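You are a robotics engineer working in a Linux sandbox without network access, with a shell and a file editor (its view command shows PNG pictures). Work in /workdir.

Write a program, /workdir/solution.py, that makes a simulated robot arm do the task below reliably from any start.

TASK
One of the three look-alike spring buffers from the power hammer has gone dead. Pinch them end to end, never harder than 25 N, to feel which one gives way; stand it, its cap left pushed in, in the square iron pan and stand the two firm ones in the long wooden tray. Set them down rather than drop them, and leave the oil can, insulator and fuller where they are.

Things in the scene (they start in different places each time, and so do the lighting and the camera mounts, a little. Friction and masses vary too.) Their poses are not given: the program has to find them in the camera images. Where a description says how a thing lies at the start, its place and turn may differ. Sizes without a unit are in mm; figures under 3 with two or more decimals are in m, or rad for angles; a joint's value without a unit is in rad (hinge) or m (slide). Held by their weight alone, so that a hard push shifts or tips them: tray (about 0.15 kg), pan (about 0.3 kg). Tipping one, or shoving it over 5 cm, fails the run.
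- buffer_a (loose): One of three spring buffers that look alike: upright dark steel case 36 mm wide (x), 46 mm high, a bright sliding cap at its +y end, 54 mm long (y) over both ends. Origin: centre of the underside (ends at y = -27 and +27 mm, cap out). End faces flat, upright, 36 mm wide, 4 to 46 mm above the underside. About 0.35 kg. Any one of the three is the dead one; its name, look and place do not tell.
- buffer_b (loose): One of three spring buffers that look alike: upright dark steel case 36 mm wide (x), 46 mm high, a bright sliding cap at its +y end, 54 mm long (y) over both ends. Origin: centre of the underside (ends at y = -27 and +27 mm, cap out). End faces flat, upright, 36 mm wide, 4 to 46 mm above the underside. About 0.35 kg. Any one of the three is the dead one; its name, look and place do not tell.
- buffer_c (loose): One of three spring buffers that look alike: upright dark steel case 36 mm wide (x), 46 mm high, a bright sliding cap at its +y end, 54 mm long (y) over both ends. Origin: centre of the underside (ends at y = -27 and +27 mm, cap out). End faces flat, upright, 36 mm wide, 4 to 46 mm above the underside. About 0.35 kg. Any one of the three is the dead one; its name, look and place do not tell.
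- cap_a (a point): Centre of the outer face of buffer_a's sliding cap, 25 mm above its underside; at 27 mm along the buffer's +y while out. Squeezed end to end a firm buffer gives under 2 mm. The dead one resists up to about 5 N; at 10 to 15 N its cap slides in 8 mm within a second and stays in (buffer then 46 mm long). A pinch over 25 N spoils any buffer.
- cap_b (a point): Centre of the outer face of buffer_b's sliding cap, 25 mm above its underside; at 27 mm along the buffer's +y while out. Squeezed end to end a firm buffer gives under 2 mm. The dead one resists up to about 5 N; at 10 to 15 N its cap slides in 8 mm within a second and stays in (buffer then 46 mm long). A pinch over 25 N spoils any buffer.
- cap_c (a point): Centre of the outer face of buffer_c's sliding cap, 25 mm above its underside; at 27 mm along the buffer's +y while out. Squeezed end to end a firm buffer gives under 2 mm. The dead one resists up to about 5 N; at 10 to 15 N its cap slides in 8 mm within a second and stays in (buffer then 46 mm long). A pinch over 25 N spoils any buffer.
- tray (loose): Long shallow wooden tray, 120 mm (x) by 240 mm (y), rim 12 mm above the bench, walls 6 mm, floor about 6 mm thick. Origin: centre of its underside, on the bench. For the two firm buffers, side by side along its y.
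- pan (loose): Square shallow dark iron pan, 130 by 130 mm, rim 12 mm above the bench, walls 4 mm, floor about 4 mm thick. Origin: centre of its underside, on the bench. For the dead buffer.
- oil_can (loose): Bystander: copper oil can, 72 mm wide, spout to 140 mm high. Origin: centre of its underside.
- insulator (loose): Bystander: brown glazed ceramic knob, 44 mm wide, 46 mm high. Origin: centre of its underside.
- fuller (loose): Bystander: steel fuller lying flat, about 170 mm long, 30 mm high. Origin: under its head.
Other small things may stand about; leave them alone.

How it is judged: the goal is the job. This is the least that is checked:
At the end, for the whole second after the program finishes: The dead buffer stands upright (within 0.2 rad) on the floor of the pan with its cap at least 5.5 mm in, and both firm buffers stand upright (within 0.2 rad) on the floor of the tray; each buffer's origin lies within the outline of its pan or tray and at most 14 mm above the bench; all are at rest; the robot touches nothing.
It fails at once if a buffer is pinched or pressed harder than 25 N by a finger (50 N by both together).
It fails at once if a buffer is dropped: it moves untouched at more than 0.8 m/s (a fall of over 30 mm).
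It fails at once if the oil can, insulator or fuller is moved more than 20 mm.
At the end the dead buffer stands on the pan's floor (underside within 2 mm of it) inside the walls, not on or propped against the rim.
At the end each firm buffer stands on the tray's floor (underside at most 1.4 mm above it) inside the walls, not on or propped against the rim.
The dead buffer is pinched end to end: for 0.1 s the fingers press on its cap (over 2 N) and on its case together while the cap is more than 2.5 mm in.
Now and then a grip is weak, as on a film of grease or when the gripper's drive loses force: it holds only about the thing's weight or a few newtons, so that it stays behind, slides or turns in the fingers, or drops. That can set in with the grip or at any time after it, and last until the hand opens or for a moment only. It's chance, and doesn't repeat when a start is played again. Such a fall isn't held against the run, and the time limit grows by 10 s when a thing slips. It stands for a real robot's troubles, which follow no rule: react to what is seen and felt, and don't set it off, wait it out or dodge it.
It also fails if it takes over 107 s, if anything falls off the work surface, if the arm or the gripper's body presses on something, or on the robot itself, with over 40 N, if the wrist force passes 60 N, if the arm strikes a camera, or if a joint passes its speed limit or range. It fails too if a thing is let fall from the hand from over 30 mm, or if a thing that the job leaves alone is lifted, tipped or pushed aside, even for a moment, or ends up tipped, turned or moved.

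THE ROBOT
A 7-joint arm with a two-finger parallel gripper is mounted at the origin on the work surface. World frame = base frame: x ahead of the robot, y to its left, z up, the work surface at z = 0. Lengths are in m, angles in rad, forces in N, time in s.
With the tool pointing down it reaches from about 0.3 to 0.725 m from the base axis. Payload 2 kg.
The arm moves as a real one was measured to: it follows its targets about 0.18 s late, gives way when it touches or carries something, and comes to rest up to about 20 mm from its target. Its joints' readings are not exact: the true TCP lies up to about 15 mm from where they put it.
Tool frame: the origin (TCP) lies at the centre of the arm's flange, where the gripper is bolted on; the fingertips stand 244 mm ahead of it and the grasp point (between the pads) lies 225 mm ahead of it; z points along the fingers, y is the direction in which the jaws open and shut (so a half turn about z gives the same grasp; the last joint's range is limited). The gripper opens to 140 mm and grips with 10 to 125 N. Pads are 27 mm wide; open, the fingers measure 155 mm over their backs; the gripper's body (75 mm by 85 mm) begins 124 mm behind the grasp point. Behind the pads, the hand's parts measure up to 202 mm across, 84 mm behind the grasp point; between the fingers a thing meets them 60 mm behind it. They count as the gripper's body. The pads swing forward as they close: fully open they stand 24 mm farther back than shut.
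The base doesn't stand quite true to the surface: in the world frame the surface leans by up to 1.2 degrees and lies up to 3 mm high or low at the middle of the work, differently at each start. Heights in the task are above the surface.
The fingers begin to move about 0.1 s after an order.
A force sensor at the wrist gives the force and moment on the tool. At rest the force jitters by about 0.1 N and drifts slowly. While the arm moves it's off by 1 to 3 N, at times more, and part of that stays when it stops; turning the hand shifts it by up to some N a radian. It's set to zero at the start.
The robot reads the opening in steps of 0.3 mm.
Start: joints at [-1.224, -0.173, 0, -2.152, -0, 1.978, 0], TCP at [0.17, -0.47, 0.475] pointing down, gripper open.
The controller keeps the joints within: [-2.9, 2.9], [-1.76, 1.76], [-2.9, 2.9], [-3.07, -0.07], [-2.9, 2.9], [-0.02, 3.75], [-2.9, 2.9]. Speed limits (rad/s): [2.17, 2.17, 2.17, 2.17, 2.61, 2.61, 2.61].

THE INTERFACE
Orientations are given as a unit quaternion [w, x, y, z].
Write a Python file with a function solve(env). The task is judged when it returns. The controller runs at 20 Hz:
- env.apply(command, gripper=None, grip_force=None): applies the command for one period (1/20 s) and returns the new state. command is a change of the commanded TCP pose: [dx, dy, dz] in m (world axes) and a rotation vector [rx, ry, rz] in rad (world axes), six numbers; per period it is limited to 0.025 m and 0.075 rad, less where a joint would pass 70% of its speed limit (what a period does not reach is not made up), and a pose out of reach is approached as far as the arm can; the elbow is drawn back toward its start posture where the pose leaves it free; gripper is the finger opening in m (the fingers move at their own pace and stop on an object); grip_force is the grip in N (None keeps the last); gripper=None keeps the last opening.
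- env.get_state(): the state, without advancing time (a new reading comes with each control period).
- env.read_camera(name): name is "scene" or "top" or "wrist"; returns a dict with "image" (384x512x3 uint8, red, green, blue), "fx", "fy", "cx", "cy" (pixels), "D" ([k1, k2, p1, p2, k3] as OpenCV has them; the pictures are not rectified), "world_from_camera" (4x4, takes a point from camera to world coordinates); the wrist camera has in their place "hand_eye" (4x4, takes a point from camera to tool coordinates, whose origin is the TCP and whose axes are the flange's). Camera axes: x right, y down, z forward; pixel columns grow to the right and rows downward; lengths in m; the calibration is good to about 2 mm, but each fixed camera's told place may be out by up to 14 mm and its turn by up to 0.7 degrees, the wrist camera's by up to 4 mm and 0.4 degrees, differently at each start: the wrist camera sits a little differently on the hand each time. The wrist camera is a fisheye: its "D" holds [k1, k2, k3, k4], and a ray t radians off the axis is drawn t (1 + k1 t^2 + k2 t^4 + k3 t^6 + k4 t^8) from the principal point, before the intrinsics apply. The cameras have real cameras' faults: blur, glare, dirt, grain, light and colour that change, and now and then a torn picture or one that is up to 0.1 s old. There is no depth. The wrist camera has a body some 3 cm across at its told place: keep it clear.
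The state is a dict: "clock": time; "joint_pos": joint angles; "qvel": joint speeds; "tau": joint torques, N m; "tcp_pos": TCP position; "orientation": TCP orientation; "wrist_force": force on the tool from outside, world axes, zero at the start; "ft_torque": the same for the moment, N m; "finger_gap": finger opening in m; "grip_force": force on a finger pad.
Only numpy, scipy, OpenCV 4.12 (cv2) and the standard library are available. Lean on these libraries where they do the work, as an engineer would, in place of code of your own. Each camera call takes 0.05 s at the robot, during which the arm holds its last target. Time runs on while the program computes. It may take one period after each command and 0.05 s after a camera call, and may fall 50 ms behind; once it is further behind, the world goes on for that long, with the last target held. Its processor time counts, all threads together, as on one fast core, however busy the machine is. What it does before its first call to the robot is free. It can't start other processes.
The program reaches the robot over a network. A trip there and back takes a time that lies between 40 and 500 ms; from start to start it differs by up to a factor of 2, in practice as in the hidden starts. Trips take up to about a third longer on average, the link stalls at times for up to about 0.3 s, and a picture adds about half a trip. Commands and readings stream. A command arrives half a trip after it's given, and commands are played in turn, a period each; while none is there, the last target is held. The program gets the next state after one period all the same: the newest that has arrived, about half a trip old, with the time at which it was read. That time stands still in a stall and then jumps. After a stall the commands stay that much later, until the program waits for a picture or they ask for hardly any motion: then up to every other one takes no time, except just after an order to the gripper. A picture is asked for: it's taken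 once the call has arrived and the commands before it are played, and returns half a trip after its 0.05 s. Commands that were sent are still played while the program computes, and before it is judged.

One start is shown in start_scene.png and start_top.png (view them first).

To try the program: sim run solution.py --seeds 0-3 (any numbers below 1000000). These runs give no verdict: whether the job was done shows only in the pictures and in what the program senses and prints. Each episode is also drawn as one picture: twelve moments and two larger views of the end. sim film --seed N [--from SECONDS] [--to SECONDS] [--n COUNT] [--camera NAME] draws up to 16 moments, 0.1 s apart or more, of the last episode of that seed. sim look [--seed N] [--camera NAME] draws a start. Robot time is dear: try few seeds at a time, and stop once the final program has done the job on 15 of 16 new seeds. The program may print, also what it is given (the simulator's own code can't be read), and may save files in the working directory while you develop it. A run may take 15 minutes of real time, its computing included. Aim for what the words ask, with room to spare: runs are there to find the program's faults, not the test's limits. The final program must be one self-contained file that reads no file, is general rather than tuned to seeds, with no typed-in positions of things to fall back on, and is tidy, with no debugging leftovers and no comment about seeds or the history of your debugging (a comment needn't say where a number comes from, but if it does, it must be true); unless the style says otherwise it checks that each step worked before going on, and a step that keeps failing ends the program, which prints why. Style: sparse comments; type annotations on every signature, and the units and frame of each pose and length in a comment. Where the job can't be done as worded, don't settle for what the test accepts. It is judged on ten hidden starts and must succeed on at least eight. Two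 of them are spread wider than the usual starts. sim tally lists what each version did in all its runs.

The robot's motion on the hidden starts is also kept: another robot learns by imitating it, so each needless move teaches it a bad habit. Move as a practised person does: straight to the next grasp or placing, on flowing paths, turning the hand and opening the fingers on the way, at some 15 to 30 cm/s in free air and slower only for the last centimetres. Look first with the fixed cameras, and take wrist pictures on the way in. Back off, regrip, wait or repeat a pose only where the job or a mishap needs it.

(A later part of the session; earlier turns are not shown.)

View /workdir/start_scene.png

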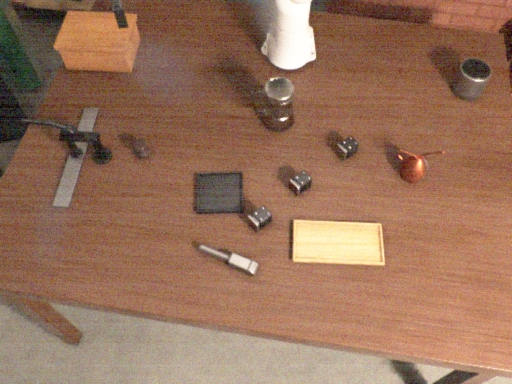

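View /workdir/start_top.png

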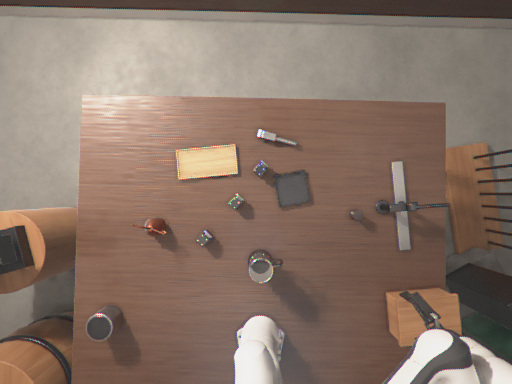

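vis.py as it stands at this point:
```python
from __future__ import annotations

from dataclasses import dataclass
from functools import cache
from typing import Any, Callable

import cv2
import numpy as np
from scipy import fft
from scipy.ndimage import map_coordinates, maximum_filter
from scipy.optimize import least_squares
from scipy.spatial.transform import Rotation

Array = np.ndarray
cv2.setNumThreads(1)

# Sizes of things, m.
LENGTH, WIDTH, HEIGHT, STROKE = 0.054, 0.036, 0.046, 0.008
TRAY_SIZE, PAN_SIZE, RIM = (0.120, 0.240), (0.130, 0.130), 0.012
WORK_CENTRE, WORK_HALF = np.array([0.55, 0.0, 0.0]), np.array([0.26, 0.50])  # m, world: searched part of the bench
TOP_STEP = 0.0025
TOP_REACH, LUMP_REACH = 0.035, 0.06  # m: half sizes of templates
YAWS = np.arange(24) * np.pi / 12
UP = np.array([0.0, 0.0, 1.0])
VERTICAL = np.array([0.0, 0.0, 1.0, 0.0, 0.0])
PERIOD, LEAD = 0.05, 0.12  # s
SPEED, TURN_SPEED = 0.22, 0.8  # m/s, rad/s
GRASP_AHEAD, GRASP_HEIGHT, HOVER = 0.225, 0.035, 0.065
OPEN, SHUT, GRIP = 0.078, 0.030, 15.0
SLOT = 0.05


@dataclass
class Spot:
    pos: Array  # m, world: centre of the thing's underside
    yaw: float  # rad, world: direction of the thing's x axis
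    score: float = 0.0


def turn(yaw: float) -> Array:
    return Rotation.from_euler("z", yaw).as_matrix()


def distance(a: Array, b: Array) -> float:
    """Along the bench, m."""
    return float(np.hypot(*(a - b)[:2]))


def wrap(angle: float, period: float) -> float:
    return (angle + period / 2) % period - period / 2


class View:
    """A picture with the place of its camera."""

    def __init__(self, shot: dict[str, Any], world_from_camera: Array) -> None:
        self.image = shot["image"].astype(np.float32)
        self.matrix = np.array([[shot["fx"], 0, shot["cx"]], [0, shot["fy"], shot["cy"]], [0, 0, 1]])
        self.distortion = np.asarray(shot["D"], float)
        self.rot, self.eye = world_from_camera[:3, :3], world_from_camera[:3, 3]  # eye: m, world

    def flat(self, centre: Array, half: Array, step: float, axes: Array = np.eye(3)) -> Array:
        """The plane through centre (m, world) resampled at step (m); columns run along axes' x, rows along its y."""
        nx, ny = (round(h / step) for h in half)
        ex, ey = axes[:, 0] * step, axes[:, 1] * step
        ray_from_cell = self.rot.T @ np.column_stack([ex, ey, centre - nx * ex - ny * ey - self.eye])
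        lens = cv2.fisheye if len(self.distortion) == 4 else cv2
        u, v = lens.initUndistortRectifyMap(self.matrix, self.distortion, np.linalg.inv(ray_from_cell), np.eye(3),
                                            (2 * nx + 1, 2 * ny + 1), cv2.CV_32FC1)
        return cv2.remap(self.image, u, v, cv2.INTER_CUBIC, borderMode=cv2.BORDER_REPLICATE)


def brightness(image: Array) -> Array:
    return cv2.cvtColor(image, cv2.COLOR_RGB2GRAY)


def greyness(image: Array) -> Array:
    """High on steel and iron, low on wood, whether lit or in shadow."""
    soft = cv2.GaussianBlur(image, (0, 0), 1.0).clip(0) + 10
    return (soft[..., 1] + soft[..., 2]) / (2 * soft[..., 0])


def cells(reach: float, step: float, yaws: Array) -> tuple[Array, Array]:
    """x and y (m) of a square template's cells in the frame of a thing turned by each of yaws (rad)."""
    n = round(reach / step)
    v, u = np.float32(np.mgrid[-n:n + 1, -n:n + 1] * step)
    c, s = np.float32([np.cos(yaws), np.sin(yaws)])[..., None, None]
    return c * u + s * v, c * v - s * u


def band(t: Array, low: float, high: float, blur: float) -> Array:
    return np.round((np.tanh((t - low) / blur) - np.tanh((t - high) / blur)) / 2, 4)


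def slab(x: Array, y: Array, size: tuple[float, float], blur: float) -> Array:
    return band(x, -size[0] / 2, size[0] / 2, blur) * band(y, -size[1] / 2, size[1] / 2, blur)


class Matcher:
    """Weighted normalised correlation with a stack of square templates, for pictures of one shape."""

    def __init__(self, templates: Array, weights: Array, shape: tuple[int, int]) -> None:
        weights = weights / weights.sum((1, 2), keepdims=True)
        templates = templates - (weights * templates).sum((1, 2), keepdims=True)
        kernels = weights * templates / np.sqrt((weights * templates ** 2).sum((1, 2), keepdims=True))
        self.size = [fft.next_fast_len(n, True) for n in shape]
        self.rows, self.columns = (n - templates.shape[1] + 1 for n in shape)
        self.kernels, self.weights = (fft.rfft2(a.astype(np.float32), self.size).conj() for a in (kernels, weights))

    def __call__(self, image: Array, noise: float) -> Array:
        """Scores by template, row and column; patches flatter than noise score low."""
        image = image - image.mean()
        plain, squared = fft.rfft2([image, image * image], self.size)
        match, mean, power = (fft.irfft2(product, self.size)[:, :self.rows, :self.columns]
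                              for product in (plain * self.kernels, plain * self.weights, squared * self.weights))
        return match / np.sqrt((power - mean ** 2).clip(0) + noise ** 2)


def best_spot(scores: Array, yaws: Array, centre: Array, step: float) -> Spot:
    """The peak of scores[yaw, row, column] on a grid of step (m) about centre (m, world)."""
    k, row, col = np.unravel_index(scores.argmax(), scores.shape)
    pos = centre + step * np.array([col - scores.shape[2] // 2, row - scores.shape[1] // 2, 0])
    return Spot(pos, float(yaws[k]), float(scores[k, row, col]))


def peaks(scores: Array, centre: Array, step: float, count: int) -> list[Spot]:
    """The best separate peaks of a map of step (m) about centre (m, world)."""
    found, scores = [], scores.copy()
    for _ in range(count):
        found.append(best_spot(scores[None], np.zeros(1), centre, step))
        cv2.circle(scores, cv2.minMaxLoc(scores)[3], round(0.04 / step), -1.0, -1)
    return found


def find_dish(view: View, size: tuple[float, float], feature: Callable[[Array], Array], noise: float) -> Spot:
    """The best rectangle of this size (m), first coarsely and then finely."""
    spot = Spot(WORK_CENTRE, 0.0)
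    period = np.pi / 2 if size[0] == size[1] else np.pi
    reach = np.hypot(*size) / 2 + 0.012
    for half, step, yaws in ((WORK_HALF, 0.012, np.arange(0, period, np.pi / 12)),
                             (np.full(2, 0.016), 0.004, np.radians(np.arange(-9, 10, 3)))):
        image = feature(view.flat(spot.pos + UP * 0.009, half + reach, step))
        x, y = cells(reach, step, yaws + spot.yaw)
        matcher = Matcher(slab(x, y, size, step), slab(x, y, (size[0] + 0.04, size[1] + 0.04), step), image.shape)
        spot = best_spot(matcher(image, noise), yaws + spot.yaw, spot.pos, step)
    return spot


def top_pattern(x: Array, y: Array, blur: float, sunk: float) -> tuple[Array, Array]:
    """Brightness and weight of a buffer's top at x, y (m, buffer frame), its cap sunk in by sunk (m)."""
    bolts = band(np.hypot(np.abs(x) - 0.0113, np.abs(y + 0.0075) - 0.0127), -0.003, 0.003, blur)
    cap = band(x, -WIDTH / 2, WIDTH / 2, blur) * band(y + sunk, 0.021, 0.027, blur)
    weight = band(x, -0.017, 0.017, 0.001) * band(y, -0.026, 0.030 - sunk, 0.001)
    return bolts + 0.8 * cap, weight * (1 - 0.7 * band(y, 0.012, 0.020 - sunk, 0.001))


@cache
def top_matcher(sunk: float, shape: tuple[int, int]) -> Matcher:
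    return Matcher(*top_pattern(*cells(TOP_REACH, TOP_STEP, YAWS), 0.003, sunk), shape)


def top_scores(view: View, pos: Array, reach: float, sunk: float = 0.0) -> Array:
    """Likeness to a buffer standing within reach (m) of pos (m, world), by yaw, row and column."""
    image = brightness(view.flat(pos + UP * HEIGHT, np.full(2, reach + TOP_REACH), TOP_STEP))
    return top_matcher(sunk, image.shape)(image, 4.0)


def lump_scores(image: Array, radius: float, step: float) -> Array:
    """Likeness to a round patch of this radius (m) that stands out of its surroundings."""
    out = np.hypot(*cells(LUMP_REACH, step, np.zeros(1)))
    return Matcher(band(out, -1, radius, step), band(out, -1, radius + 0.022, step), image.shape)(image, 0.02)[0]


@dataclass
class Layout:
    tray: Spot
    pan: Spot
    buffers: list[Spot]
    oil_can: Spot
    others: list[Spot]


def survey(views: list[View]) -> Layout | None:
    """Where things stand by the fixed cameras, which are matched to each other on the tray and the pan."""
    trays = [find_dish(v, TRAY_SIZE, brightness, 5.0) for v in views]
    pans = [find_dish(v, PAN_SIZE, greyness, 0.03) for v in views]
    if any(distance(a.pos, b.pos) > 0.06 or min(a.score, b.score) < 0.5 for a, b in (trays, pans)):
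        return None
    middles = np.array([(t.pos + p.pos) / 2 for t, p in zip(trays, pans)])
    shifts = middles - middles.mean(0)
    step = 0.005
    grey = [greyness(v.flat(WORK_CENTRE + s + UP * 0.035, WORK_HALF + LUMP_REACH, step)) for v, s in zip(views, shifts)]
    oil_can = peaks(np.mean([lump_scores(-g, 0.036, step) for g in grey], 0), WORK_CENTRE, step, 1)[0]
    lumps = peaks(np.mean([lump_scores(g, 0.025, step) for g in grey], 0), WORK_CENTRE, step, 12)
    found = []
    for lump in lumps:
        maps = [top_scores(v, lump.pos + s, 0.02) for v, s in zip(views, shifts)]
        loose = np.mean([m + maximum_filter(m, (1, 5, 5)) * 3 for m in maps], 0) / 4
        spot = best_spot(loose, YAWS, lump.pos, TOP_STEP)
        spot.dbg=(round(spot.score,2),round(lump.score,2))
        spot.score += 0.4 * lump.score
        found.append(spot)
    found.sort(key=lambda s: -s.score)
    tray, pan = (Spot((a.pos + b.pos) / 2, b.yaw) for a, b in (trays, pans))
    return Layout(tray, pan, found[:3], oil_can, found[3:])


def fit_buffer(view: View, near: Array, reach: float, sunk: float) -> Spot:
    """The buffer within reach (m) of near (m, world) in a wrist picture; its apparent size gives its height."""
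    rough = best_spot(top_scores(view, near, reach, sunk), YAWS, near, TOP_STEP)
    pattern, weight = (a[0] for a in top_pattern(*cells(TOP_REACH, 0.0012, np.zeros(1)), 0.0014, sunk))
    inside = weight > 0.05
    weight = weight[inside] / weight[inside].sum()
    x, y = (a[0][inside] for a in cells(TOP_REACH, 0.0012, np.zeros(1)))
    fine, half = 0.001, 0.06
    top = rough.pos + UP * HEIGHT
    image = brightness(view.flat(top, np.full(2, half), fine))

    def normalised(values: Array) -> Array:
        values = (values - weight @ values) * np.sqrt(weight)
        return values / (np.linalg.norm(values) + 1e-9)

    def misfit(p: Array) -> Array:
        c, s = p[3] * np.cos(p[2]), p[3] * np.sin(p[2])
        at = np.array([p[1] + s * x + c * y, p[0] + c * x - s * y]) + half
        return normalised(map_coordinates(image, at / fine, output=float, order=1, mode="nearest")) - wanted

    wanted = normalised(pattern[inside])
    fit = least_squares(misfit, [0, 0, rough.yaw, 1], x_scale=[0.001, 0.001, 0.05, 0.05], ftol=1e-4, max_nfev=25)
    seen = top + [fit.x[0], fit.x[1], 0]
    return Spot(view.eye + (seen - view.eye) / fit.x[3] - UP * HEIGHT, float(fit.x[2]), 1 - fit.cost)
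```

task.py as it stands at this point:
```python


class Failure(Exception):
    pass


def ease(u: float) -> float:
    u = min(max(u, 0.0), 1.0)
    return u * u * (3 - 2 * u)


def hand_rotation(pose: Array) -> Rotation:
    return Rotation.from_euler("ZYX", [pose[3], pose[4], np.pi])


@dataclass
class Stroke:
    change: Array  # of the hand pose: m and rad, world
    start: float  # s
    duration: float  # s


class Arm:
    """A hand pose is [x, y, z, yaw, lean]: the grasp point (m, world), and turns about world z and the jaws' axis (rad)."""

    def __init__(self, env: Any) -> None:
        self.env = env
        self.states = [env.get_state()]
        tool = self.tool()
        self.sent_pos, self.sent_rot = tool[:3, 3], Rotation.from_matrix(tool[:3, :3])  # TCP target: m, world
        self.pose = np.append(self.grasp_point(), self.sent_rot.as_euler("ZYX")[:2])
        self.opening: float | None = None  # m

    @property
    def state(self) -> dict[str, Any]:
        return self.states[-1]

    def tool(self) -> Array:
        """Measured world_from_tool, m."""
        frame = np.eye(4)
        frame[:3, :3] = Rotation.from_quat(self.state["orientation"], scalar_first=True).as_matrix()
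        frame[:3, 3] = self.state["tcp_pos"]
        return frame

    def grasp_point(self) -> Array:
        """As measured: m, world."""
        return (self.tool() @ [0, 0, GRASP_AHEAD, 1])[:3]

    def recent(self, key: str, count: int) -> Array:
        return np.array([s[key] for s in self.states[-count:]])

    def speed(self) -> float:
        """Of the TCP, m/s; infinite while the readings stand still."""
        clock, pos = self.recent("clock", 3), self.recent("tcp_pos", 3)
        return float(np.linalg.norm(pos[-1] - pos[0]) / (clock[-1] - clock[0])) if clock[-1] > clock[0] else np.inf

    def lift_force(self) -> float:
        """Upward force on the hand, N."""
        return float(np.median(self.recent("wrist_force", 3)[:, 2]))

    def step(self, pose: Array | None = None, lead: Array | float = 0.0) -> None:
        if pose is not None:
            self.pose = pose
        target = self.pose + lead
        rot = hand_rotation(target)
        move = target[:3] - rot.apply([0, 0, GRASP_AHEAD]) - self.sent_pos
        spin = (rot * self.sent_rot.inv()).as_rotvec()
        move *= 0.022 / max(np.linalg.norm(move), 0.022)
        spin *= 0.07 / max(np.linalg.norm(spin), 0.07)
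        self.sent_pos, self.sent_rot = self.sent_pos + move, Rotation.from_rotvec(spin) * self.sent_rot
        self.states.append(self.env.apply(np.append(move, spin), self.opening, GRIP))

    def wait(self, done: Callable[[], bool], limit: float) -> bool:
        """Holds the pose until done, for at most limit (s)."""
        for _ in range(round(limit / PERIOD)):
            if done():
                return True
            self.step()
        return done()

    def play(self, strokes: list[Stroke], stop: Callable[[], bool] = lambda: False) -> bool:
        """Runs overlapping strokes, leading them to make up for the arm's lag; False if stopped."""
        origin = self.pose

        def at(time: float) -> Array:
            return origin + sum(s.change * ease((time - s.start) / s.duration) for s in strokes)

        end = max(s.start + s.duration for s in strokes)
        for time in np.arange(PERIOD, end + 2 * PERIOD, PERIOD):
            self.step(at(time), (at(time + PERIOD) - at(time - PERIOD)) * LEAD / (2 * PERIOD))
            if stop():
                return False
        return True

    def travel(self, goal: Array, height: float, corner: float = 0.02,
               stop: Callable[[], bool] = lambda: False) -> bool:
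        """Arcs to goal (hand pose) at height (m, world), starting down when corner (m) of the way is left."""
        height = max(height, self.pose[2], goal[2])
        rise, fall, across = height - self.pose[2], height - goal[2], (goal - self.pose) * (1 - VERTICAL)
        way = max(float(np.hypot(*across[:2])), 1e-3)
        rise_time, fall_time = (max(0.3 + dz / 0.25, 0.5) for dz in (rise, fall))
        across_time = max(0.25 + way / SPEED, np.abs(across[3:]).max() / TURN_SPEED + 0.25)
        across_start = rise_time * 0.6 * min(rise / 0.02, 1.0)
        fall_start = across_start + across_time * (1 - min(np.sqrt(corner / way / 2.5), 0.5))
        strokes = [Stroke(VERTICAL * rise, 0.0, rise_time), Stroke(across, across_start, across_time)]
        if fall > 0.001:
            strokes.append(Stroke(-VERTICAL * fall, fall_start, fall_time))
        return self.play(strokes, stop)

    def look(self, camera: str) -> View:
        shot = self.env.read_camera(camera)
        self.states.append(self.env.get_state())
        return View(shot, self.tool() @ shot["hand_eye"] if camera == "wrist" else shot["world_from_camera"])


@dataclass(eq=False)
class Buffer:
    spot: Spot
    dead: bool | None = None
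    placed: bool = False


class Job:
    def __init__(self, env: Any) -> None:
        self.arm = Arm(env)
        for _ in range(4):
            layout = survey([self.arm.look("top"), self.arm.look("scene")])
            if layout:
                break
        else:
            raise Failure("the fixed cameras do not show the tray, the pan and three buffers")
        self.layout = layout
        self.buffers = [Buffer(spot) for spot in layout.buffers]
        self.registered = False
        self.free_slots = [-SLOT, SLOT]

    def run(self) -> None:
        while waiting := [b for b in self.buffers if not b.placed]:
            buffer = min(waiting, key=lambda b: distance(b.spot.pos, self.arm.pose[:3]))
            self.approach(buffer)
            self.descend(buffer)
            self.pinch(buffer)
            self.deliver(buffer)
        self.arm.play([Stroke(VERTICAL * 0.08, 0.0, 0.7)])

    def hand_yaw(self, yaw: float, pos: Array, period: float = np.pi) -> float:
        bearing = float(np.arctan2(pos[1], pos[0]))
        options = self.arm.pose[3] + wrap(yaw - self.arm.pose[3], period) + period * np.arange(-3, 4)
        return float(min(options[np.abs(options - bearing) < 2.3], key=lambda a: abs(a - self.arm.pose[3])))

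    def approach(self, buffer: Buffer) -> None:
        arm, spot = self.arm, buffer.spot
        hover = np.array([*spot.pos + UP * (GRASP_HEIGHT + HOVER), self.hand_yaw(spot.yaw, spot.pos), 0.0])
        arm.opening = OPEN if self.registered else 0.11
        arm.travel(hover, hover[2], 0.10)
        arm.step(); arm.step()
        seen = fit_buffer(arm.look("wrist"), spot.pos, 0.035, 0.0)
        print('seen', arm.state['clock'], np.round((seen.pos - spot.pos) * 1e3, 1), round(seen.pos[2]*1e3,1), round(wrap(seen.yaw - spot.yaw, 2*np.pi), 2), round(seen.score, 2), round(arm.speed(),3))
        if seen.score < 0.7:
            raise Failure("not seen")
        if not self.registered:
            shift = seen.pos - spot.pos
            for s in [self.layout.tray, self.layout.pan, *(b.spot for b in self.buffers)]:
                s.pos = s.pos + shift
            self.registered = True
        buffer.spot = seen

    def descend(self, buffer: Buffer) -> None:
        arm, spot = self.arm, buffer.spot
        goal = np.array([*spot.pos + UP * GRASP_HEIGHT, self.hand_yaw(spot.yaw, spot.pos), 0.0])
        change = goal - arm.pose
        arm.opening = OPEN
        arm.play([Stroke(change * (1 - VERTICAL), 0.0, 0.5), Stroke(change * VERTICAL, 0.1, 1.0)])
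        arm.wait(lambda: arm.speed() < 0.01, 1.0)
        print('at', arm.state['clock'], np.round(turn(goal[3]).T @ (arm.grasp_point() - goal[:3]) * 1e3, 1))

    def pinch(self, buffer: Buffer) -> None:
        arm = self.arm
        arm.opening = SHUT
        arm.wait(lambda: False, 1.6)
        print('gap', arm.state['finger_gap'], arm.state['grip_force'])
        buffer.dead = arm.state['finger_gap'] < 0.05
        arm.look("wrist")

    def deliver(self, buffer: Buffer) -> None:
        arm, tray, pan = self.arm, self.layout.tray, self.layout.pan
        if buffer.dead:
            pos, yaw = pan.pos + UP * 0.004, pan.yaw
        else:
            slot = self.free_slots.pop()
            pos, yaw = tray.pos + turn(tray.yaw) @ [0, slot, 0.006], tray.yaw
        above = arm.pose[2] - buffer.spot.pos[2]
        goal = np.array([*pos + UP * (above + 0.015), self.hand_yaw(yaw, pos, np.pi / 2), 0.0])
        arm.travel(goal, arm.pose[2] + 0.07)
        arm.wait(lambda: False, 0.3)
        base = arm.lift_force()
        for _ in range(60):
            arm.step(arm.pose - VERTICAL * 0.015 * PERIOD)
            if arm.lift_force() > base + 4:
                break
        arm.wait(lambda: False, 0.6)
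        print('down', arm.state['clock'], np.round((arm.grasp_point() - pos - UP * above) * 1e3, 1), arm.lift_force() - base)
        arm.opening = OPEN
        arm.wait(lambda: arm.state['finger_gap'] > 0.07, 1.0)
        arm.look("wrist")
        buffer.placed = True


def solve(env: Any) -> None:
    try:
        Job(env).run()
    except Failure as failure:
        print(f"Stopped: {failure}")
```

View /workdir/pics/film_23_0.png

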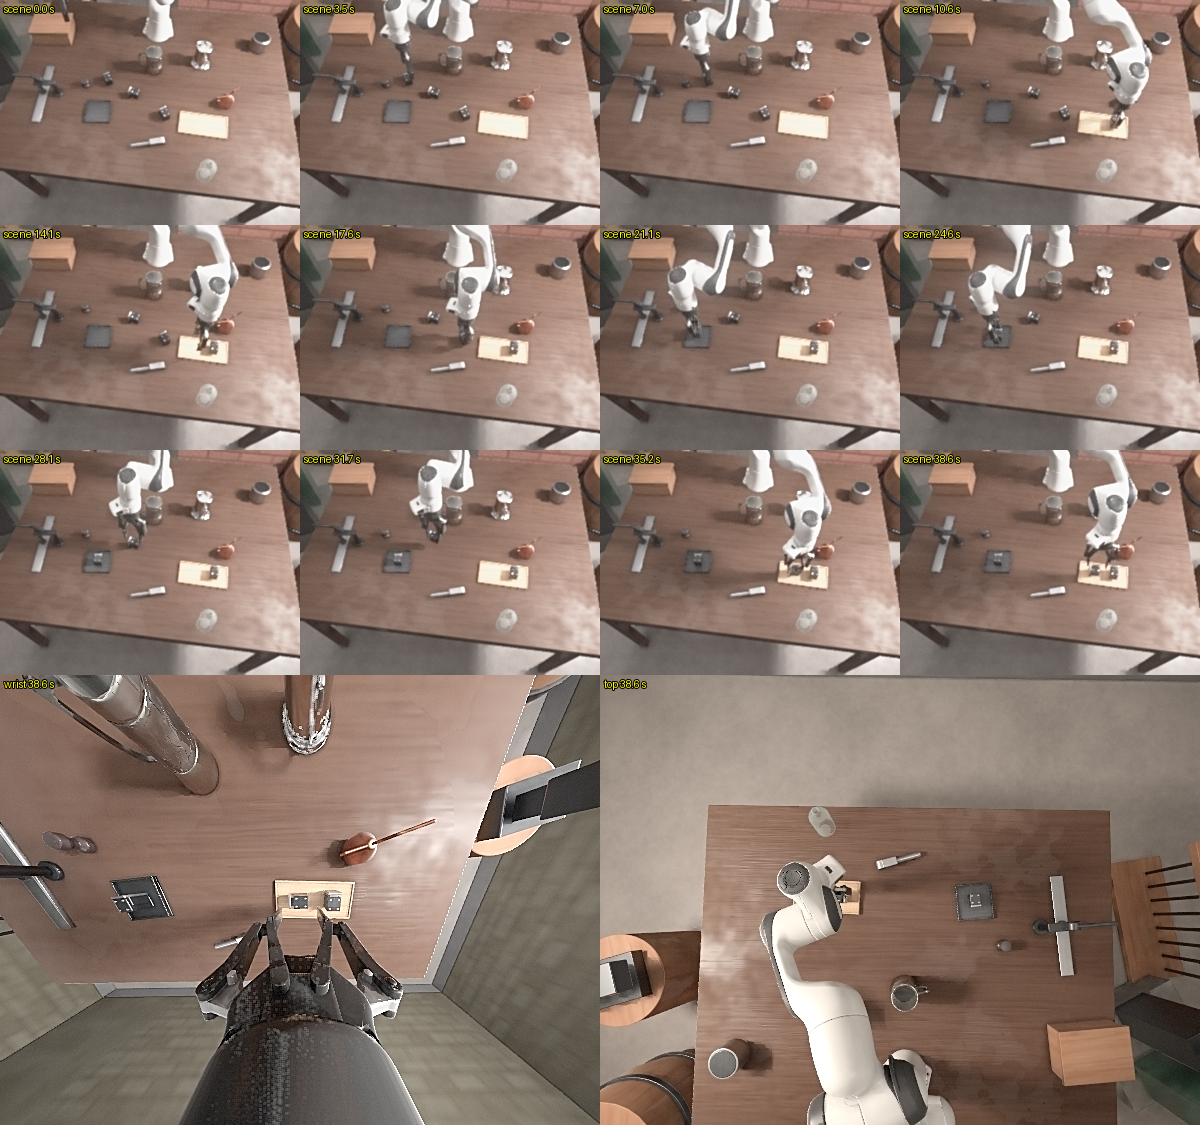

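```bash
cd /workdir; python3 - <<'E'
s=open('vis.py').read()
a=s.index('PERIOD, LEAD');b=s.index('@dataclass\nclass Spot')
s=s[:a]+'''
PERIOD = 0.05  # s
SPEED, CREEP, TURN_SPEED = 0.22, 0.02, 0.8  # m/s in free air, m/s when feeling for a floor, rad/s
GRASP_AHEAD = 0.225  # m along tool z, from the TCP
GRASP_HEIGHT = 0.037  # m above a buffer's underside: the fingertips stay above the rims
HOVER, CARRY = 0.065, 0.078  # m above the grasp: for the wrist picture, and with a buffer in hand
WIDE, OPEN, SHUT = 0.105, 0.078, 0.030  # m between the pads
GRIP = 13.0  # N
SLOT = 0.05  # m along the tray's y, to either side of its middle
TRIES = 5


'''+s[b:]
s=s.replace("    others: list[Spot]\n","").replace("        spot.dbg=(round(spot.score,2),round(lump.score,2))\n","")
s=s.replace("    tray, pan = (Spot(","    if found[2].score < 0.85:\n        return None\n    tray, pan = (Spot(").replace("oil_can, found[3:])","oil_can)")
s=s.replace('''def fit_buffer(view: View, near: Array, reach: float, sunk: float) -> Spot:
    """The buffer within reach (m) of near (m, world) in a wrist picture; its apparent size gives its height."""
    rough = best_spot(top_scores(view, near, reach, sunk), YAWS, near, TOP_STEP)
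''','''def fit_buffer(view: View, near: Array, reach: float, sunk: float, others: list[Array]) -> Spot:
    """The buffer within reach (m) of near and not at others (m, world); its apparent size gives its height."""
    scores = top_scores(view, near, reach, sunk)
    dx, dy = cells(reach, TOP_STEP, np.zeros(1))
    for other in others:
        scores[:, np.hypot(near[0] + dx[0] - other[0], near[1] + dy[0] - other[1]) < 0.03] = 0
    rough = best_spot(scores, YAWS, near, TOP_STEP)
''')
open('vis.py','w').write(s)

s=open('task.py').read()
s=s.replace('''class Failure(Exception):
    pass
''','''class Failure(Exception):
    """The job cannot go on."""


class Mishap(Exception):
    """A step went wrong and may be tried again."""
''')
s=s.replace(", lead: Array | float = 0.0","").replace("        target = self.pose + lead\n        rot = hand_rotation(target)\n        move = target[:3]","        rot = hand_rotation(self.pose)\n        move = self.pose[:3]")
a=s.index('    def play(');b=s.index('    def travel(')
s=s[:a]+'''    def play(self, strokes: list[Stroke], watch: Callable[[], None] | None = None) -> None:
        """Runs overlapping strokes; watch is called each period and may raise a Mishap."""
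        origin = self.pose
        for time in np.arange(PERIOD, max(s.start + s.duration for s in strokes) + PERIOD, PERIOD):
            self.step(origin + sum(s.change * ease((time - s.start) / s.duration) for s in strokes))
            if watch:
                watch()

'''+s[b:]
s=s.replace('''corner: float = 0.02,
               stop: Callable[[], bool] = lambda: False) -> bool:''','''corner: float, watch: Callable[[], None] | None = None) -> None:''').replace("return self.play(strokes, stop)","self.play(strokes, watch)")
s=s.replace("max(0.3 + dz / 0.25, 0.5)","0.4 + dz / 0.25")
a=s.index('@dataclass(eq=False)')
s=s[:a]+'''@dataclass(eq=False)
class Buffer:
    spot: Spot
    dead: bool | None = None
    sighted: bool = False
    astray: bool = False
    placed: bool = False
    tries: int = 0


class Job:
    """Positions are in the world frame as the arm's readings give it, once the wrist camera has seen a buffer."""

    def __init__(self, env: Any) -> None:
        self.arm = Arm(env)
        for _ in range(TRIES):
            if layout := survey([self.arm.look("top"), self.arm.look("scene")]):
                break
        else:
            raise Failure("the fixed cameras do not show the tray, the pan and three buffers")
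        self.tray, self.pan, self.oil_can = layout.tray, layout.pan, layout.oil_can
        self.buffers = [Buffer(spot) for spot in layout.buffers]
        self.tray_felt = False

    def run(self) -> None:
        while waiting := [b for b in self.buffers if not b.placed]:
            buffer = min(waiting, key=self.effort)
            try:
                self.approach(buffer)
                self.descend(buffer)
                self.pinch(buffer)
                self.deliver(buffer)
            except Mishap as mishap:
                print(f"{self.arm.state['clock']:.1f} s: {mishap}")
                buffer.astray, buffer.tries = True, buffer.tries + 1
                if buffer.tries == TRIES:
                    raise Failure(f"{TRIES} tries at one buffer failed; the last: {mishap}") from mishap
                self.let_go()
        self.withdraw()

    def effort(self, buffer: Buffer) -> float:
        """The way to a buffer (m), with a penalty if a neighbour stands where a finger has to go."""
        offsets = [turn(buffer.spot.yaw).T @ (pos - buffer.spot.pos) for pos in self.others(buffer)]
        crowded = any(abs(x) < 0.05 and abs(y) < 0.095 for x, y, _ in offsets)
        return distance(buffer.spot.pos, self.arm.pose[:3]) + 0.3 * crowded

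    def others(self, buffer: Buffer) -> list[Array]:
        """Where the other buffers stand: m, world."""
        return [b.spot.pos for b in self.buffers if b is not buffer]

    def can_in_way(self, pos: Array, yaw: float) -> float:
        """For a hand at pos (m, world) and yaw (rad): the lean (rad) that takes its knuckles away from the oil can."""
        x, y, _ = turn(yaw).T @ (self.oil_can.pos - pos)
        return float(-np.sign(x) * min(0.3, 8 * (0.08 - abs(x)))) if abs(x) < 0.08 and abs(y) < 0.13 else 0.0

    def hand_yaw(self, spot: Spot, period: float) -> float:
        """Of the yaws (rad, world) period apart that suit spot, the nearest that the last joint can take."""
        now, bearing = self.arm.pose[3], np.arctan2(spot.pos[1], spot.pos[0])
        options = now + wrap(spot.yaw - now, period) + period * np.arange(-3, 4)
        options = options[np.abs(options - bearing) < 2.2]
        return float(min(options, key=lambda yaw: abs(yaw - now) + 6 * abs(self.can_in_way(spot.pos, yaw))))

    def grasp_pose(self, spot: Spot) -> Array:
        yaw = self.hand_yaw(spot, np.pi)
        return np.array([*spot.pos + UP * GRASP_HEIGHT, yaw, self.can_in_way(spot.pos, yaw)])

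    def safe_height(self, goal: Array, usual: float) -> float:
        """The usual height (m, world) for the way to goal (hand pose), or one that clears the oil can."""
        way = np.linspace(self.arm.pose[:2], goal[:2], 40)
        gaps = np.linalg.norm(way - self.oil_can.pos[:2], axis=1)
        passes_can = gaps.min() < min(0.11, gaps[0] - 0.005, gaps[-1] - 0.005)
        return max(usual, self.oil_can.pos[2] + CAN_HEIGHT + GRASP_HEIGHT + 0.025) if passes_can else usual

    def sight(self, buffer: Buffer, reach: float) -> Spot | None:
        """Looks with the wrist camera within reach (m) of where the buffer should stand."""
        for _ in range(2):
            view = self.arm.look("wrist")
            strokes = [0.0, STROKE] if buffer.astray else [STROKE if buffer.dead else 0.0]
            seen = max((fit_buffer(view, buffer.spot.pos, reach, sunk, self.others(buffer)) for sunk in strokes),
                       key=lambda s: s.score)
            print('seen %.1f'%self.arm.state['clock'], np.round((seen.pos - buffer.spot.pos) * 1e3, 1), 'z%.1f'%(seen.pos[2]*1e3), round(wrap(seen.yaw - buffer.spot.yaw, np.pi), 2), round(seen.score, 2), 'v%.3f'%np.abs(self.arm.state['qvel']).max())#DBG
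            if seen.score > 0.72 and abs(seen.pos[2] - buffer.spot.pos[2]) < 0.03:
                return seen
        return None

    def approach(self, buffer: Buffer) -> None:
        arm, count = self.arm, sum(b.sighted for b in self.buffers)
        hover = backed_off(self.grasp_pose(buffer.spot), HOVER)
        if not count:
            arm.opening = WIDE
        arm.travel(hover, self.safe_height(hover, hover[2]), 0.02 if count else 0.10)
        arm.wait(lambda: False, 0.15)
        seen = self.sight(buffer, 0.08 if buffer.astray else 0.035)
        if seen is None:
            raise Mishap("no upright buffer where one should stand")
        if not buffer.sighted:
            shift = (seen.pos - buffer.spot.pos) / (count + 1)
            for spot in [self.tray, self.pan, self.oil_can, *(b.spot for b in self.buffers if not b.sighted)]:
                spot.pos = spot.pos + shift * [1, 1, spot is not self.tray or not self.tray_felt]
        buffer.spot, buffer.sighted, buffer.astray = seen, True, False

    def descend(self, buffer: Buffer) -> None:
        arm, goal = self.arm, self.grasp_pose(buffer.spot)
        hover, free = backed_off(goal, HOVER), arm.lift_force()
        aim = hover - arm.pose
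        aim_time = 0.3 + max(np.linalg.norm(aim[:3]) / 0.12, np.abs(aim[3:]).max() / TURN_SPEED)

        def watch() -> None:
            if arm.lift_force() > free + 8:
                raise Mishap("a finger met something on the way down")

        arm.opening = OPEN
        arm.play([Stroke(aim, 0.0, aim_time), Stroke(goal - hover, max(aim_time - 0.4, 0.0), 0.9)], watch)
        for _ in range(TRIES):
            arm.wait(lambda: arm.speed() < 0.025, 1.0)
            watch()
            error = goal[:3] - arm.grasp_point()
            print('at %.1f'%arm.state['clock'], np.round(turn(goal[3]).T @ -error * 1e3, 1))#DBG
            if np.all(np.abs(turn(goal[3]).T @ error) < [0.007, 0.009, 0.007]):
                return
            arm.play([Stroke(np.append(error, [0, 0]), 0.0, 0.3)], watch)
            arm.wait(lambda: False, 0.4)
        raise Mishap("the hand does not come to the grasp")

    def pinch(self, buffer: Buffer) -> None:
        """Squeezes the buffer end to end until it gives way or has held out."""
        arm = self.arm
        known = buffer.dead is not None or any(b.dead for b in self.buffers)
        count = 3 if known else 22

        def given_way() -> bool:
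            return bool(np.all(arm.recent("finger_gap", 3) < LENGTH - STROKE + 0.001))

        def held_out() -> bool:
            return bool(np.all(arm.recent("grip_force", count) > 10) and np.ptp(arm.recent("finger_gap", count)) < 0.001)

        arm.opening = SHUT
        felt = arm.wait(lambda: held_out() or given_way() and arm.state["grip_force"] > 10, 2.5)
        gap = arm.state["finger_gap"]
        print('gap %.1f %.1f %.1f'%(arm.state['clock'], gap*1e3, arm.state['grip_force']))#DBG
        if not felt or not (abs(gap - LENGTH) < 0.0035 or abs(gap - (LENGTH - STROKE)) < 0.002):
            raise Mishap(f"no sound pinch: {gap * 1000:.0f} mm at {arm.state['grip_force']:.0f} N")
        buffer.dead = bool(gap < LENGTH - STROKE / 2)
        if sum(b.dead is True for b in self.buffers) > 1 or all(b.dead is False for b in self.buffers):
            raise Failure("not exactly one of the three buffers gives way")

    def place_for(self, buffer: Buffer) -> Spot:
        """On the floor of the pan, or in the half of the tray that leaves the easier half for the next buffer."""
        if buffer.dead:
            pos, yaw = self.pan.pos + UP * PAN_FLOOR, self.pan.yaw
        else:
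            slots = [self.tray.pos + turn(self.tray.yaw) @ [0, y, TRAY_FLOOR] for y in (-SLOT, SLOT)]
            pos = max(slots, key=lambda slot: min(distance(slot, other) for other in self.others(buffer)))
            yaw = self.tray.yaw
        out = np.hypot(*pos[:2])
        return Spot(pos - pos * [1, 1, 0] / out * np.clip(out - 0.725, 0, 0.01), yaw)

    def deliver(self, buffer: Buffer) -> None:
        arm, place = self.arm, self.place_for(buffer)
        grip_gap, start = arm.state["finger_gap"], len(arm.states)
        above = arm.grasp_point()[2] - buffer.spot.pos[2]
        margin = 0.012 if self.tray_felt and not buffer.dead else 0.016 + 0.012 * distance(place.pos, buffer.spot.pos)
        goal = np.array([*place.pos + UP * (above + margin), self.hand_yaw(place, np.pi / 2), arm.pose[4]])

        def watch() -> None:
            if abs(arm.state["finger_gap"] - grip_gap) > 0.004:
                buffer.spot = Spot(np.append(arm.grasp_point()[:2], buffer.spot.pos[2]), arm.pose[3])
                raise Mishap("the buffer slipped from the fingers")

        usual = max(buffer.spot.pos[2], place.pos[2] - TRAY_FLOOR) + above + CARRY
        arm.travel(goal, self.safe_height(goal, usual), 0.015, watch)
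        buffer.spot = Spot(place.pos, goal[3])
        self.set_down(float(np.median([s["wrist_force"][2] for s in arm.states[start:][-30:]])), margin + 0.03, watch)
        buffer.spot.pos = arm.grasp_point() - UP * above
        print('down %.1f'%arm.state['clock'], np.round((buffer.spot.pos - place.pos) * 1e3, 1), 'margin %.0f'%(margin*1e3), 'maxgrip %.1f'%max(s['grip_force'] for s in arm.states[start-25:]), 'mingrip %.1f'%min(s['grip_force'] for s in arm.states[start:]))#DBG
        arm.opening = OPEN
        arm.play([Stroke(VERTICAL * 0.006, 0.0, 0.3)])
        seen = self.sight(buffer, 0.025)
        if seen is None or distance(seen.pos, place.pos) > 0.024:
            raise Mishap("the buffer does not stand where it should")
        if not arm.wait(lambda: arm.state["finger_gap"] > OPEN - 0.008, 1.5):
            raise Failure("the fingers do not open")
        if not buffer.dead:
            self.tray.pos[2], self.tray_felt = buffer.spot.pos[2] - TRAY_FLOOR, True
        buffer.spot, buffer.placed = seen, True

    def set_down(self, carrying: float, depth: float, watch: Callable[[], None]) -> None:
        """Creeps down at most depth (m) until the floor bears the buffer; carrying is the force (N) in the air."""
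        arm, lowest = self.arm, self.arm.pose[2] - depth
        while arm.pose[2] > lowest:
            arm.step(arm.pose - VERTICAL * CREEP * PERIOD)
            watch()
            if arm.lift_force() > carrying + 2.5 and arm.speed() < 0.012:
                if arm.wait(lambda: arm.lift_force() > carrying + 4.0, 0.3):
                    return
        raise Mishap("no floor felt under the buffer")

    def let_go(self) -> None:
        self.arm.opening = OPEN
        self.arm.wait(lambda: self.arm.state["finger_gap"] > OPEN - 0.008, 1.5)

    def withdraw(self) -> None:
        self.arm.play([Stroke(VERTICAL * HOVER, 0.0, 0.6)])


def solve(env: Any) -> None:
    for sunk in (0.0, STROKE):
        for reach in (0.02, 0.025, 0.035):
            top_matcher(sunk, (2 * round((reach + TOP_REACH) / TOP_STEP) + 1,) * 2)
    try:
        Job(env).run()
    except Failure as failure:
        print(f"Stopped: {failure}")
'''
s=s.replace('''@dataclass
class Stroke''','''def backed_off(pose: Array, way: float) -> Array:
    """The hand pose drawn back along its fingers by way (m)."""
    return pose - np.append(hand_rotation(pose).apply([0, 0, way]), [0, 0])


@dataclass
class Stroke''')
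open('task.py','w').write(s)
s=open('vis.py').read()
s=s.replace("TRAY_SIZE, PAN_SIZE, RIM = (0.120, 0.240), (0.130, 0.130), 0.012","TRAY_SIZE, TRAY_FLOOR = (0.120, 0.240), 0.006\nPAN_SIZE, PAN_FLOOR = (0.130, 0.130), 0.004\nCAN_HEIGHT = 0.140")
open('vis.py','w').write(s)
E
cat vis.py task.py wrap.txt > dev.py; sim run dev.py --seeds 2-7
```

```text
seed 2: ran (51.63 s, 0.07 s of it while the program computed)
  peaks (forces smoothed over 0.04 s; joint_speed as a share of its limit): {'wrist_N': 17.05, 'joint_speed': 0.44}
  printed:
    seen 3.6 [ -0.4 -20.   -6.7] z-6.7 0.07 0.95 v0.065
    at 5.1 [-2.6  4.1 -2. ]
    gap 6.8 52.5 13.7
    down 10.0 [-6.3  7.   0.1] margin 18 maxgrip 14.6 mingrip 13.3
    seen 10.9 [-6.2  5.7 -4.3] z-4.9 -0.0 0.64 v0.006
    seen 11.2 [ 2.2 21.  -8.4] z-8.9 -1.56 0.56 v0.003
    11.2 s: the buffer does not stand where it should
    seen 12.5 [  3.7  17.2 -13.7] z-14.2 -0.02 0.76 v0.035
    13.7 s: a finger met something on the way down
    seen 15.0 [  5.5 -18.3   4.9] z-9.3 -0.01 0.78 v0.003
    at 16.4 [-7.9  4.6 -4.5]
    at 17.2 [ 3.6 -2.7  2.7]
    gap 17.8 52.7 14.9
    down 20.9 [-2.   2.8 -8.8] margin 16 maxgrip 15.5 mingrip 14.2
    seen 21.6 [-6.5  1.4 -0.3] z-9.7 -0.04 0.75 v0.007
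    seen 24.2 [-0.6  2.2  2.7] z-4.0 0.09 0.94 v0.011
    at 25.6 [-2.9  0.4 -1.2]
    gap 27.2 53.0 13.7
    down 29.7 [-7.8  0.1  8.7] margin 12 maxgrip 14.2 mingrip 12.4
    seen 30.4 [-5.2  7.5  0.4] z-0.3 0.03 0.61 v0.003
    seen 31.0 [-5.5  7.4  0.9] z0.2 0.03 0.61 v0.004
    31.0 s: the buffer does not stand where it should
    seen 32.2 [  8.    2.2 -12.2] z-12.9 -0.0 0.79 v0.014
    at 33.7 [-2.7 -0.4 -3.1]
    gap 34.2 52.7 14.8
    down 36.9 [-3.6  0.6 -3.5] margin 12 maxgrip 15.6 mingrip 13.6
    seen 37.5 [4.7 2.3 3.9] z-9.1 -0.0 0.67 v0.004
    seen 38.0 [-8.1 17.2 20.6] z7.6 -1.48 0.59 v0.002
    38.0 s: the buffer does not stand where it should
    seen 39.3 [3.2 1.3 0.9] z-12.1 -0.01 0.74 v0.016
    at 40.7 [-2.8 -0.5 -2.9]
    gap 41.3 52.7 14.1
    down 43.8 [-3.6  1.  -2.7] margin 12 maxgrip 14.5 mingrip 13.4
    seen 44.6 [4.3 2.4 2.1] z-10.0 0.01 0.68 v0.005
    seen 45.0 [4.1 2.4 2.8] z-9.3 -0.0 0.69 v0.002
    45.0 s: the buffer does not stand where it should
    seen 46.3 [ 1.2 15.7 -1.2] z-13.3 0.01 0.73 v0.013
    47.4 s: a finger met something on the way down
    seen 48.6 [0.8 4.5 7. ] z-6.3 0.03 0.72 v0.003
    seen 49.0 [0.8 4.3 2.6] z-10.7 0.04 0.72 v0.003
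    50.1 s: a finger met something on the way down
    Stopped: 5 tries at one buffer failed; the last: a finger met something on the way down
    log 4e86c1
seed 3: ran (25.36 s, 0.21 s of it while the program computed)
  peaks (forces smoothed over 0.04 s; joint_speed as a share of its limit): {'wrist_N': 9.97, 'joint_speed': 0.42}
  printed:
    seen 4.2 [-4.3 -5.5 -3.5] z-3.5 0.11 0.92 v0.063
    at 5.6 [ 1.2  5.5 -2.7]
    gap 7.1 53.0 14.1
    down 10.1 [-9.   0.2  3. ] margin 18 maxgrip 14.5 mingrip 13.5
    seen 10.8 [  1.1 -17.4  -0.9] z4.6 -1.56 0.58 v0.004
    seen 11.2 [  1.1 -17.1  -0.8] z4.8 1.55 0.57 v0.002
    11.2 s: the buffer does not stand where it should
    seen 12.5 [  3.3 -15.1  -0.1] z5.5 0.02 0.75 v0.016
    13.7 s: a finger met something on the way down
    seen 14.9 [-1.8 11.3  7. ] z12.5 -0.02 0.69 v0.008
    seen 15.4 [ 1.2 -4.6 -3.6] z1.9 -0.02 0.75 v0.002
    at 16.7 [-0.5  3.9 -3.9]
    gap 17.3 52.7 13.8
    down 19.9 [-2.4  3.  -0.5] margin 16 maxgrip 14.5 mingrip 13.4
    seen 20.5 [ -2.2 -17.1   5.1] z7.2 1.53 0.57 v0.004
    seen 20.9 [ -1.9 -17.    4.5] z6.6 1.53 0.57 v0.003
    20.9 s: the buffer does not stand where it should
    seen 22.2 [-1.8  1.   8.3] z10.3 0.02 0.69 v0.011
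    seen 22.5 [ 11.9  -6.5 -14. ] z-11.9 -1.55 0.67 v0.003
    22.5 s: no upright buffer where one should stand
    seen 23.5 [ 11.2  -6.1 -11.9] z-9.8 1.57 0.67 v0.004
    seen 23.9 [ 11.3  -6.1 -12.1] z-10.0 1.57 0.67 v0.003
    23.9 s: no upright buffer where one should stand
    Stopped: 5 tries at one buffer failed; the last: no upright buffer where one should stand
    log 40df46
seed 4: ran (53.32 s, 0.06 s of it while the program computed)
  peaks (forces smoothed over 0.04 s; joint_speed as a share of its limit): {'wrist_N': 7.77, 'joint_speed': 0.33}
  printed:
    seen 4.3 [12.7 -9.9 -2.4] z-2.4 0.08 0.92 v0.018
    at 5.7 [-8.2  2.5 -3.2]
    at 6.6 [ 2.8 -4.3  2.3]
    gap 7.3 45.5 13.1
    down 12.2 [-5.1 -4.9 -2.1] margin 22 maxgrip 13.5 mingrip 12.9
    seen 13.1 [-3.1  6.7  1.4] z0.9 -0.02 0.82 v0.006
    seen 15.0 [-0.2 -0.6  2.3] z-0.1 -0.04 0.85 v0.032
    at 16.4 [-1.4 -2.8 -3.1]
    gap 17.0 52.5 14.2
    down 21.1 [-7.3  2.8  2. ] margin 20 maxgrip 14.8 mingrip 13.3
    seen 21.9 [-5.6 -4.   3. ] z9.7 -1.56 0.6 v0.007
    seen 22.3 [-5.5 -4.8  2.8] z9.6 1.57 0.6 v0.002
    22.3 s: the buffer does not stand where it should
    seen 23.6 [ 6.1  1.2 -5.3] z1.4 -0.0 0.72 v0.012
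    at 25.0 [-0.8  3.2 -3.8]
    gap 25.6 53.3 14.9
    down 28.3 [-1.8  3.7 -3.3] margin 16 maxgrip 16.4 mingrip 14.2
    seen 29.1 [-10.7  -5.2   6.9] z8.3 -1.56 0.59 v0.006
    seen 29.5 [12.1 -6.8 -4.4] z-3.0 -0.57 0.53 v0.004
    29.5 s: the buffer does not stand where it should
    seen 30.9 [  0.1 -14.5   1.7] z3.0 0.02 0.76 v0.003
    at 32.3 [-0.9  3.3 -4.2]
    gap 32.9 53.0 14.0
    down 35.6 [-2.3  2.1 -1.7] margin 16 maxgrip 14.3 mingrip 13.2
    seen 36.4 [ -3.1 -16.8   5. ] z8.0 -1.56 0.56 v0.003
    seen 36.8 [ -1.9 -17.    2.4] z5.4 -1.57 0.57 v0.004
    36.8 s: the buffer does not stand where it should
    seen 38.2 [  0.7 -14.2   4.7] z7.7 0.01 0.76 v0.011
    at 39.7 [-1.2  5.3 -4.1]
    gap 40.2 53.0 13.4
    down 42.9 [-1.7  2.5  2.8] margin 16 maxgrip 15.0 mingrip 13.2
    seen 43.6 [-11.1  -5.5   2.1] z9.6 -1.55 0.61 v0.004
    seen 44.0 [-11.1  -5.7   2.6] z10.1 -1.53 0.61 v0.002
    44.0 s: the buffer does not stand where it should
    seen 45.3 [ 1.   1.3 -2.7] z4.8 0.02 0.71 v0.008
    seen 45.7 [  0.6 -15.   -5.6] z1.9 0.01 0.77 v0.003
    at 47.2 [-0.4  4.8 -3.7]
    gap 47.9 53.3 13.7
    down 50.7 [-2.   2.3 -2.9] margin 16 maxgrip 14.1 mingrip 13.2
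    seen 51.5 [ -2.6 -16.7   4.8] z6.6 -1.57 0.55 v0.005
    seen 51.9 [ -5.4 -15.9  11.9] z13.7 -1.55 0.57 v0.002
    51.9 s: the buffer does not stand where it should
    Stopped: 5 tries at one buffer failed; the last: the buffer does not stand where it should
    log 6a0109
seed 5: ran (24.74 s, 0.06 s of it while the program computed)
  peaks (forces smoothed over 0.04 s; joint_speed as a share of its limit): {'wrist_N': 5.44, 'joint_speed': 0.4}
  printed:
    seen 3.9 [-1.7 -0.3 -8.4] z-8.4 -0.08 0.9 v0.044
    at 5.2 [-2.8  2.7 -1. ]
    gap 5.8 45.8 12.9
    down 9.1 [-6.9  2.8  1.5] margin 18 maxgrip 14.0 mingrip 12.6
    seen 9.8 [4.6 4.5 1.6] z-1.3 0.04 0.79 v0.009
    seen 11.8 [-0.7  0.7  0.4] z-8.0 -0.06 0.82 v0.031
    at 13.1 [-2.6 -3.  -1.3]
    gap 13.6 52.7 13.5
    down 17.4 [-7.6 -3.8  6.5] margin 20 maxgrip 14.0 mingrip 13.3
    seen 18.1 [-11.6  -9.9  -3.2] z1.2 0.68 0.54 v0.023
    seen 18.3 [-11.5  -9.3  -5.4] z-1.1 0.66 0.54 v0.003
    18.3 s: the buffer does not stand where it should
    seen 19.5 [ 8.3 16.4 -6.9] z-2.6 0.03 0.64 v0.025
    seen 19.8 [ 10.1  16.1 -13.1] z-8.8 0.03 0.65 v0.003
    19.8 s: no upright buffer where one should stand
    seen 20.7 [ 40.6 -75.1   7.3] z11.6 -0.84 0.54 v0.017
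    seen 21.0 [ 8.6 16.4 -7.6] z-3.3 0.02 0.64 v0.002
    21.0 s: no upright buffer where one should stand
    seen 21.8 [ 9.4 16.5 -9.6] z-5.3 0.03 0.64 v0.017
    seen 22.1 [ 9.4 16.5 -9.8] z-5.5 0.03 0.64 v0.003
    22.1 s: no upright buffer where one should stand
    seen 23.0 [ 10.5  16.5 -13.2] z-8.9 0.03 0.64 v0.014
    seen 23.3 [ 11.1  16.5 -14.6] z-10.3 0.03 0.64 v0.004
    23.3 s: no upright buffer where one should stand
    Stopped: 5 tries at one buffer failed; the last: no upright buffer where one should stand
    log 2a4190
seed 6: ran (44.61 s)
  peaks (forces smoothed over 0.04 s; joint_speed as a share of its limit): {'wrist_N': 13.39, 'joint_speed': 0.42}
  printed:
    seen 4.0 [-0.9 -1.8  4.1] z4.1 -0.12 0.94 v0.074
    at 5.4 [-2.7  2.9 -1.8]
    gap 6.9 52.7 13.4
    down 10.1 [-6.6  4.3 -1.8] margin 18 maxgrip 15.1 mingrip 13.3
    seen 10.8 [ 4.4  1.8 -3.8] z4.5 -0.01 0.89 v0.003
    seen 13.2 [ 4.1 -1.4 -1.9] z2.2 -0.11 0.96 v0.011
    at 14.6 [-2.3  2.1 -2.9]
    gap 16.3 52.7 14.3
    down 19.4 [-7.5 -1.8 -1.1] margin 12 maxgrip 14.3 mingrip 12.5
    seen 20.1 [-1.8  4.3 11.2] z18.4 0.02 0.68 v0.008
    seen 20.6 [ 3.6  2.6 -0.7] z6.5 0.01 0.69 v0.002
    20.6 s: the buffer does not stand where it should
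    seen 23.0 [ 4.9 -3.2  1.1] z4.3 -0.03 0.94 v0.006
    at 24.3 [-3.4  0.7 -2.8]
    gap 25.0 45.5 13.6
    down 28.2 [-7.1  0.7 -0.8] margin 18 maxgrip 14.0 mingrip 13.0
    seen 28.8 [ 3.1  6.2 -1.1] z5.7 -0.02 0.95 v0.004
    seen 31.1 [  1.9 -13.6  -0.3] z6.9 0.0 0.85 v0.005
    32.3 s: a finger met something on the way down
    seen 33.4 [ 0.5 -1.1  0.3] z7.2 -0.07 0.79 v0.006
    34.6 s: a finger met something on the way down
    seen 35.9 [-7.2  5.6 -0.1] z7.1 1.51 0.72 v0.015
    seen 36.2 [-7.   5.5 -1.7] z5.5 1.52 0.71 v0.002
    36.2 s: no upright buffer where one should stand
    seen 37.1 [ 3.4 12.1 -7.2] z-0.0 -0.06 0.77 v0.002
    at 38.5 [-1.8  0.5 -3.4]
    gap 39.0 53.0 14.5
    down 41.8 [-3.3  4.1 -8.5] margin 12 maxgrip 16.5 mingrip 14.0
    seen 42.5 [0.7 2.9 4. ] z3.9 0.01 0.75 v0.002
    log a9ce6e
seed 7: ran (30.21 s)
  peaks (forces smoothed over 0.04 s; joint_speed as a share of its limit): {'wrist_N': 10.32, 'joint_speed': 0.47}
  printed:
    seen 3.8 [  6.7 -12.1  -8.8] z-8.8 -0.12 0.88 v0.047
    at 5.2 [-1.8  3.4 -0.5]
    gap 6.8 52.7 13.9
    down 10.3 [-7.6  6.8  1.8] margin 19 maxgrip 15.1 mingrip 13.3
    seen 11.0 [ 2.1  0.  -0.2] z-1.1 0.0 0.77 v0.008
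    seen 13.5 [ 0.8 -0.9  8.1] z-0.7 0.09 0.94 v0.012
    at 14.9 [-3.9  1.5 -2.2]
    gap 16.4 52.7 13.7
    down 19.2 [-6.9  1.5  6.3] margin 12 maxgrip 14.5 mingrip 13.2
    seen 19.9 [ 5.8 -0.2 -3.5] z1.8 -0.02 0.74 v0.003
    seen 22.3 [ 6.  -2.7  4.1] z-0.6 0.1 0.86 v0.006
    at 23.7 [-2.8  3.3 -3. ]
    gap 24.4 46.0 12.6
    down 27.3 [-7.  -4.5  3.6] margin 17 maxgrip 13.7 mingrip 12.6
    seen 28.0 [ 3.4 -4.1  1.3] z5.5 0.01 0.87 v0.003
    log d76abf
seed 2 drawn, picture: /workdir/pics/film_29_2.png
seed 3 drawn, picture: /workdir/pics/film_29_3.png
seed 4 drawn, picture: /workdir/pics/film_29_4.png
seed 5 drawn, picture: /workdir/pics/film_29_5.png
seed 6 drawn, picture: /workdir/pics/film_29_6.png
seed 7 drawn, picture: /workdir/pics/film_29_7.png
6 run
```

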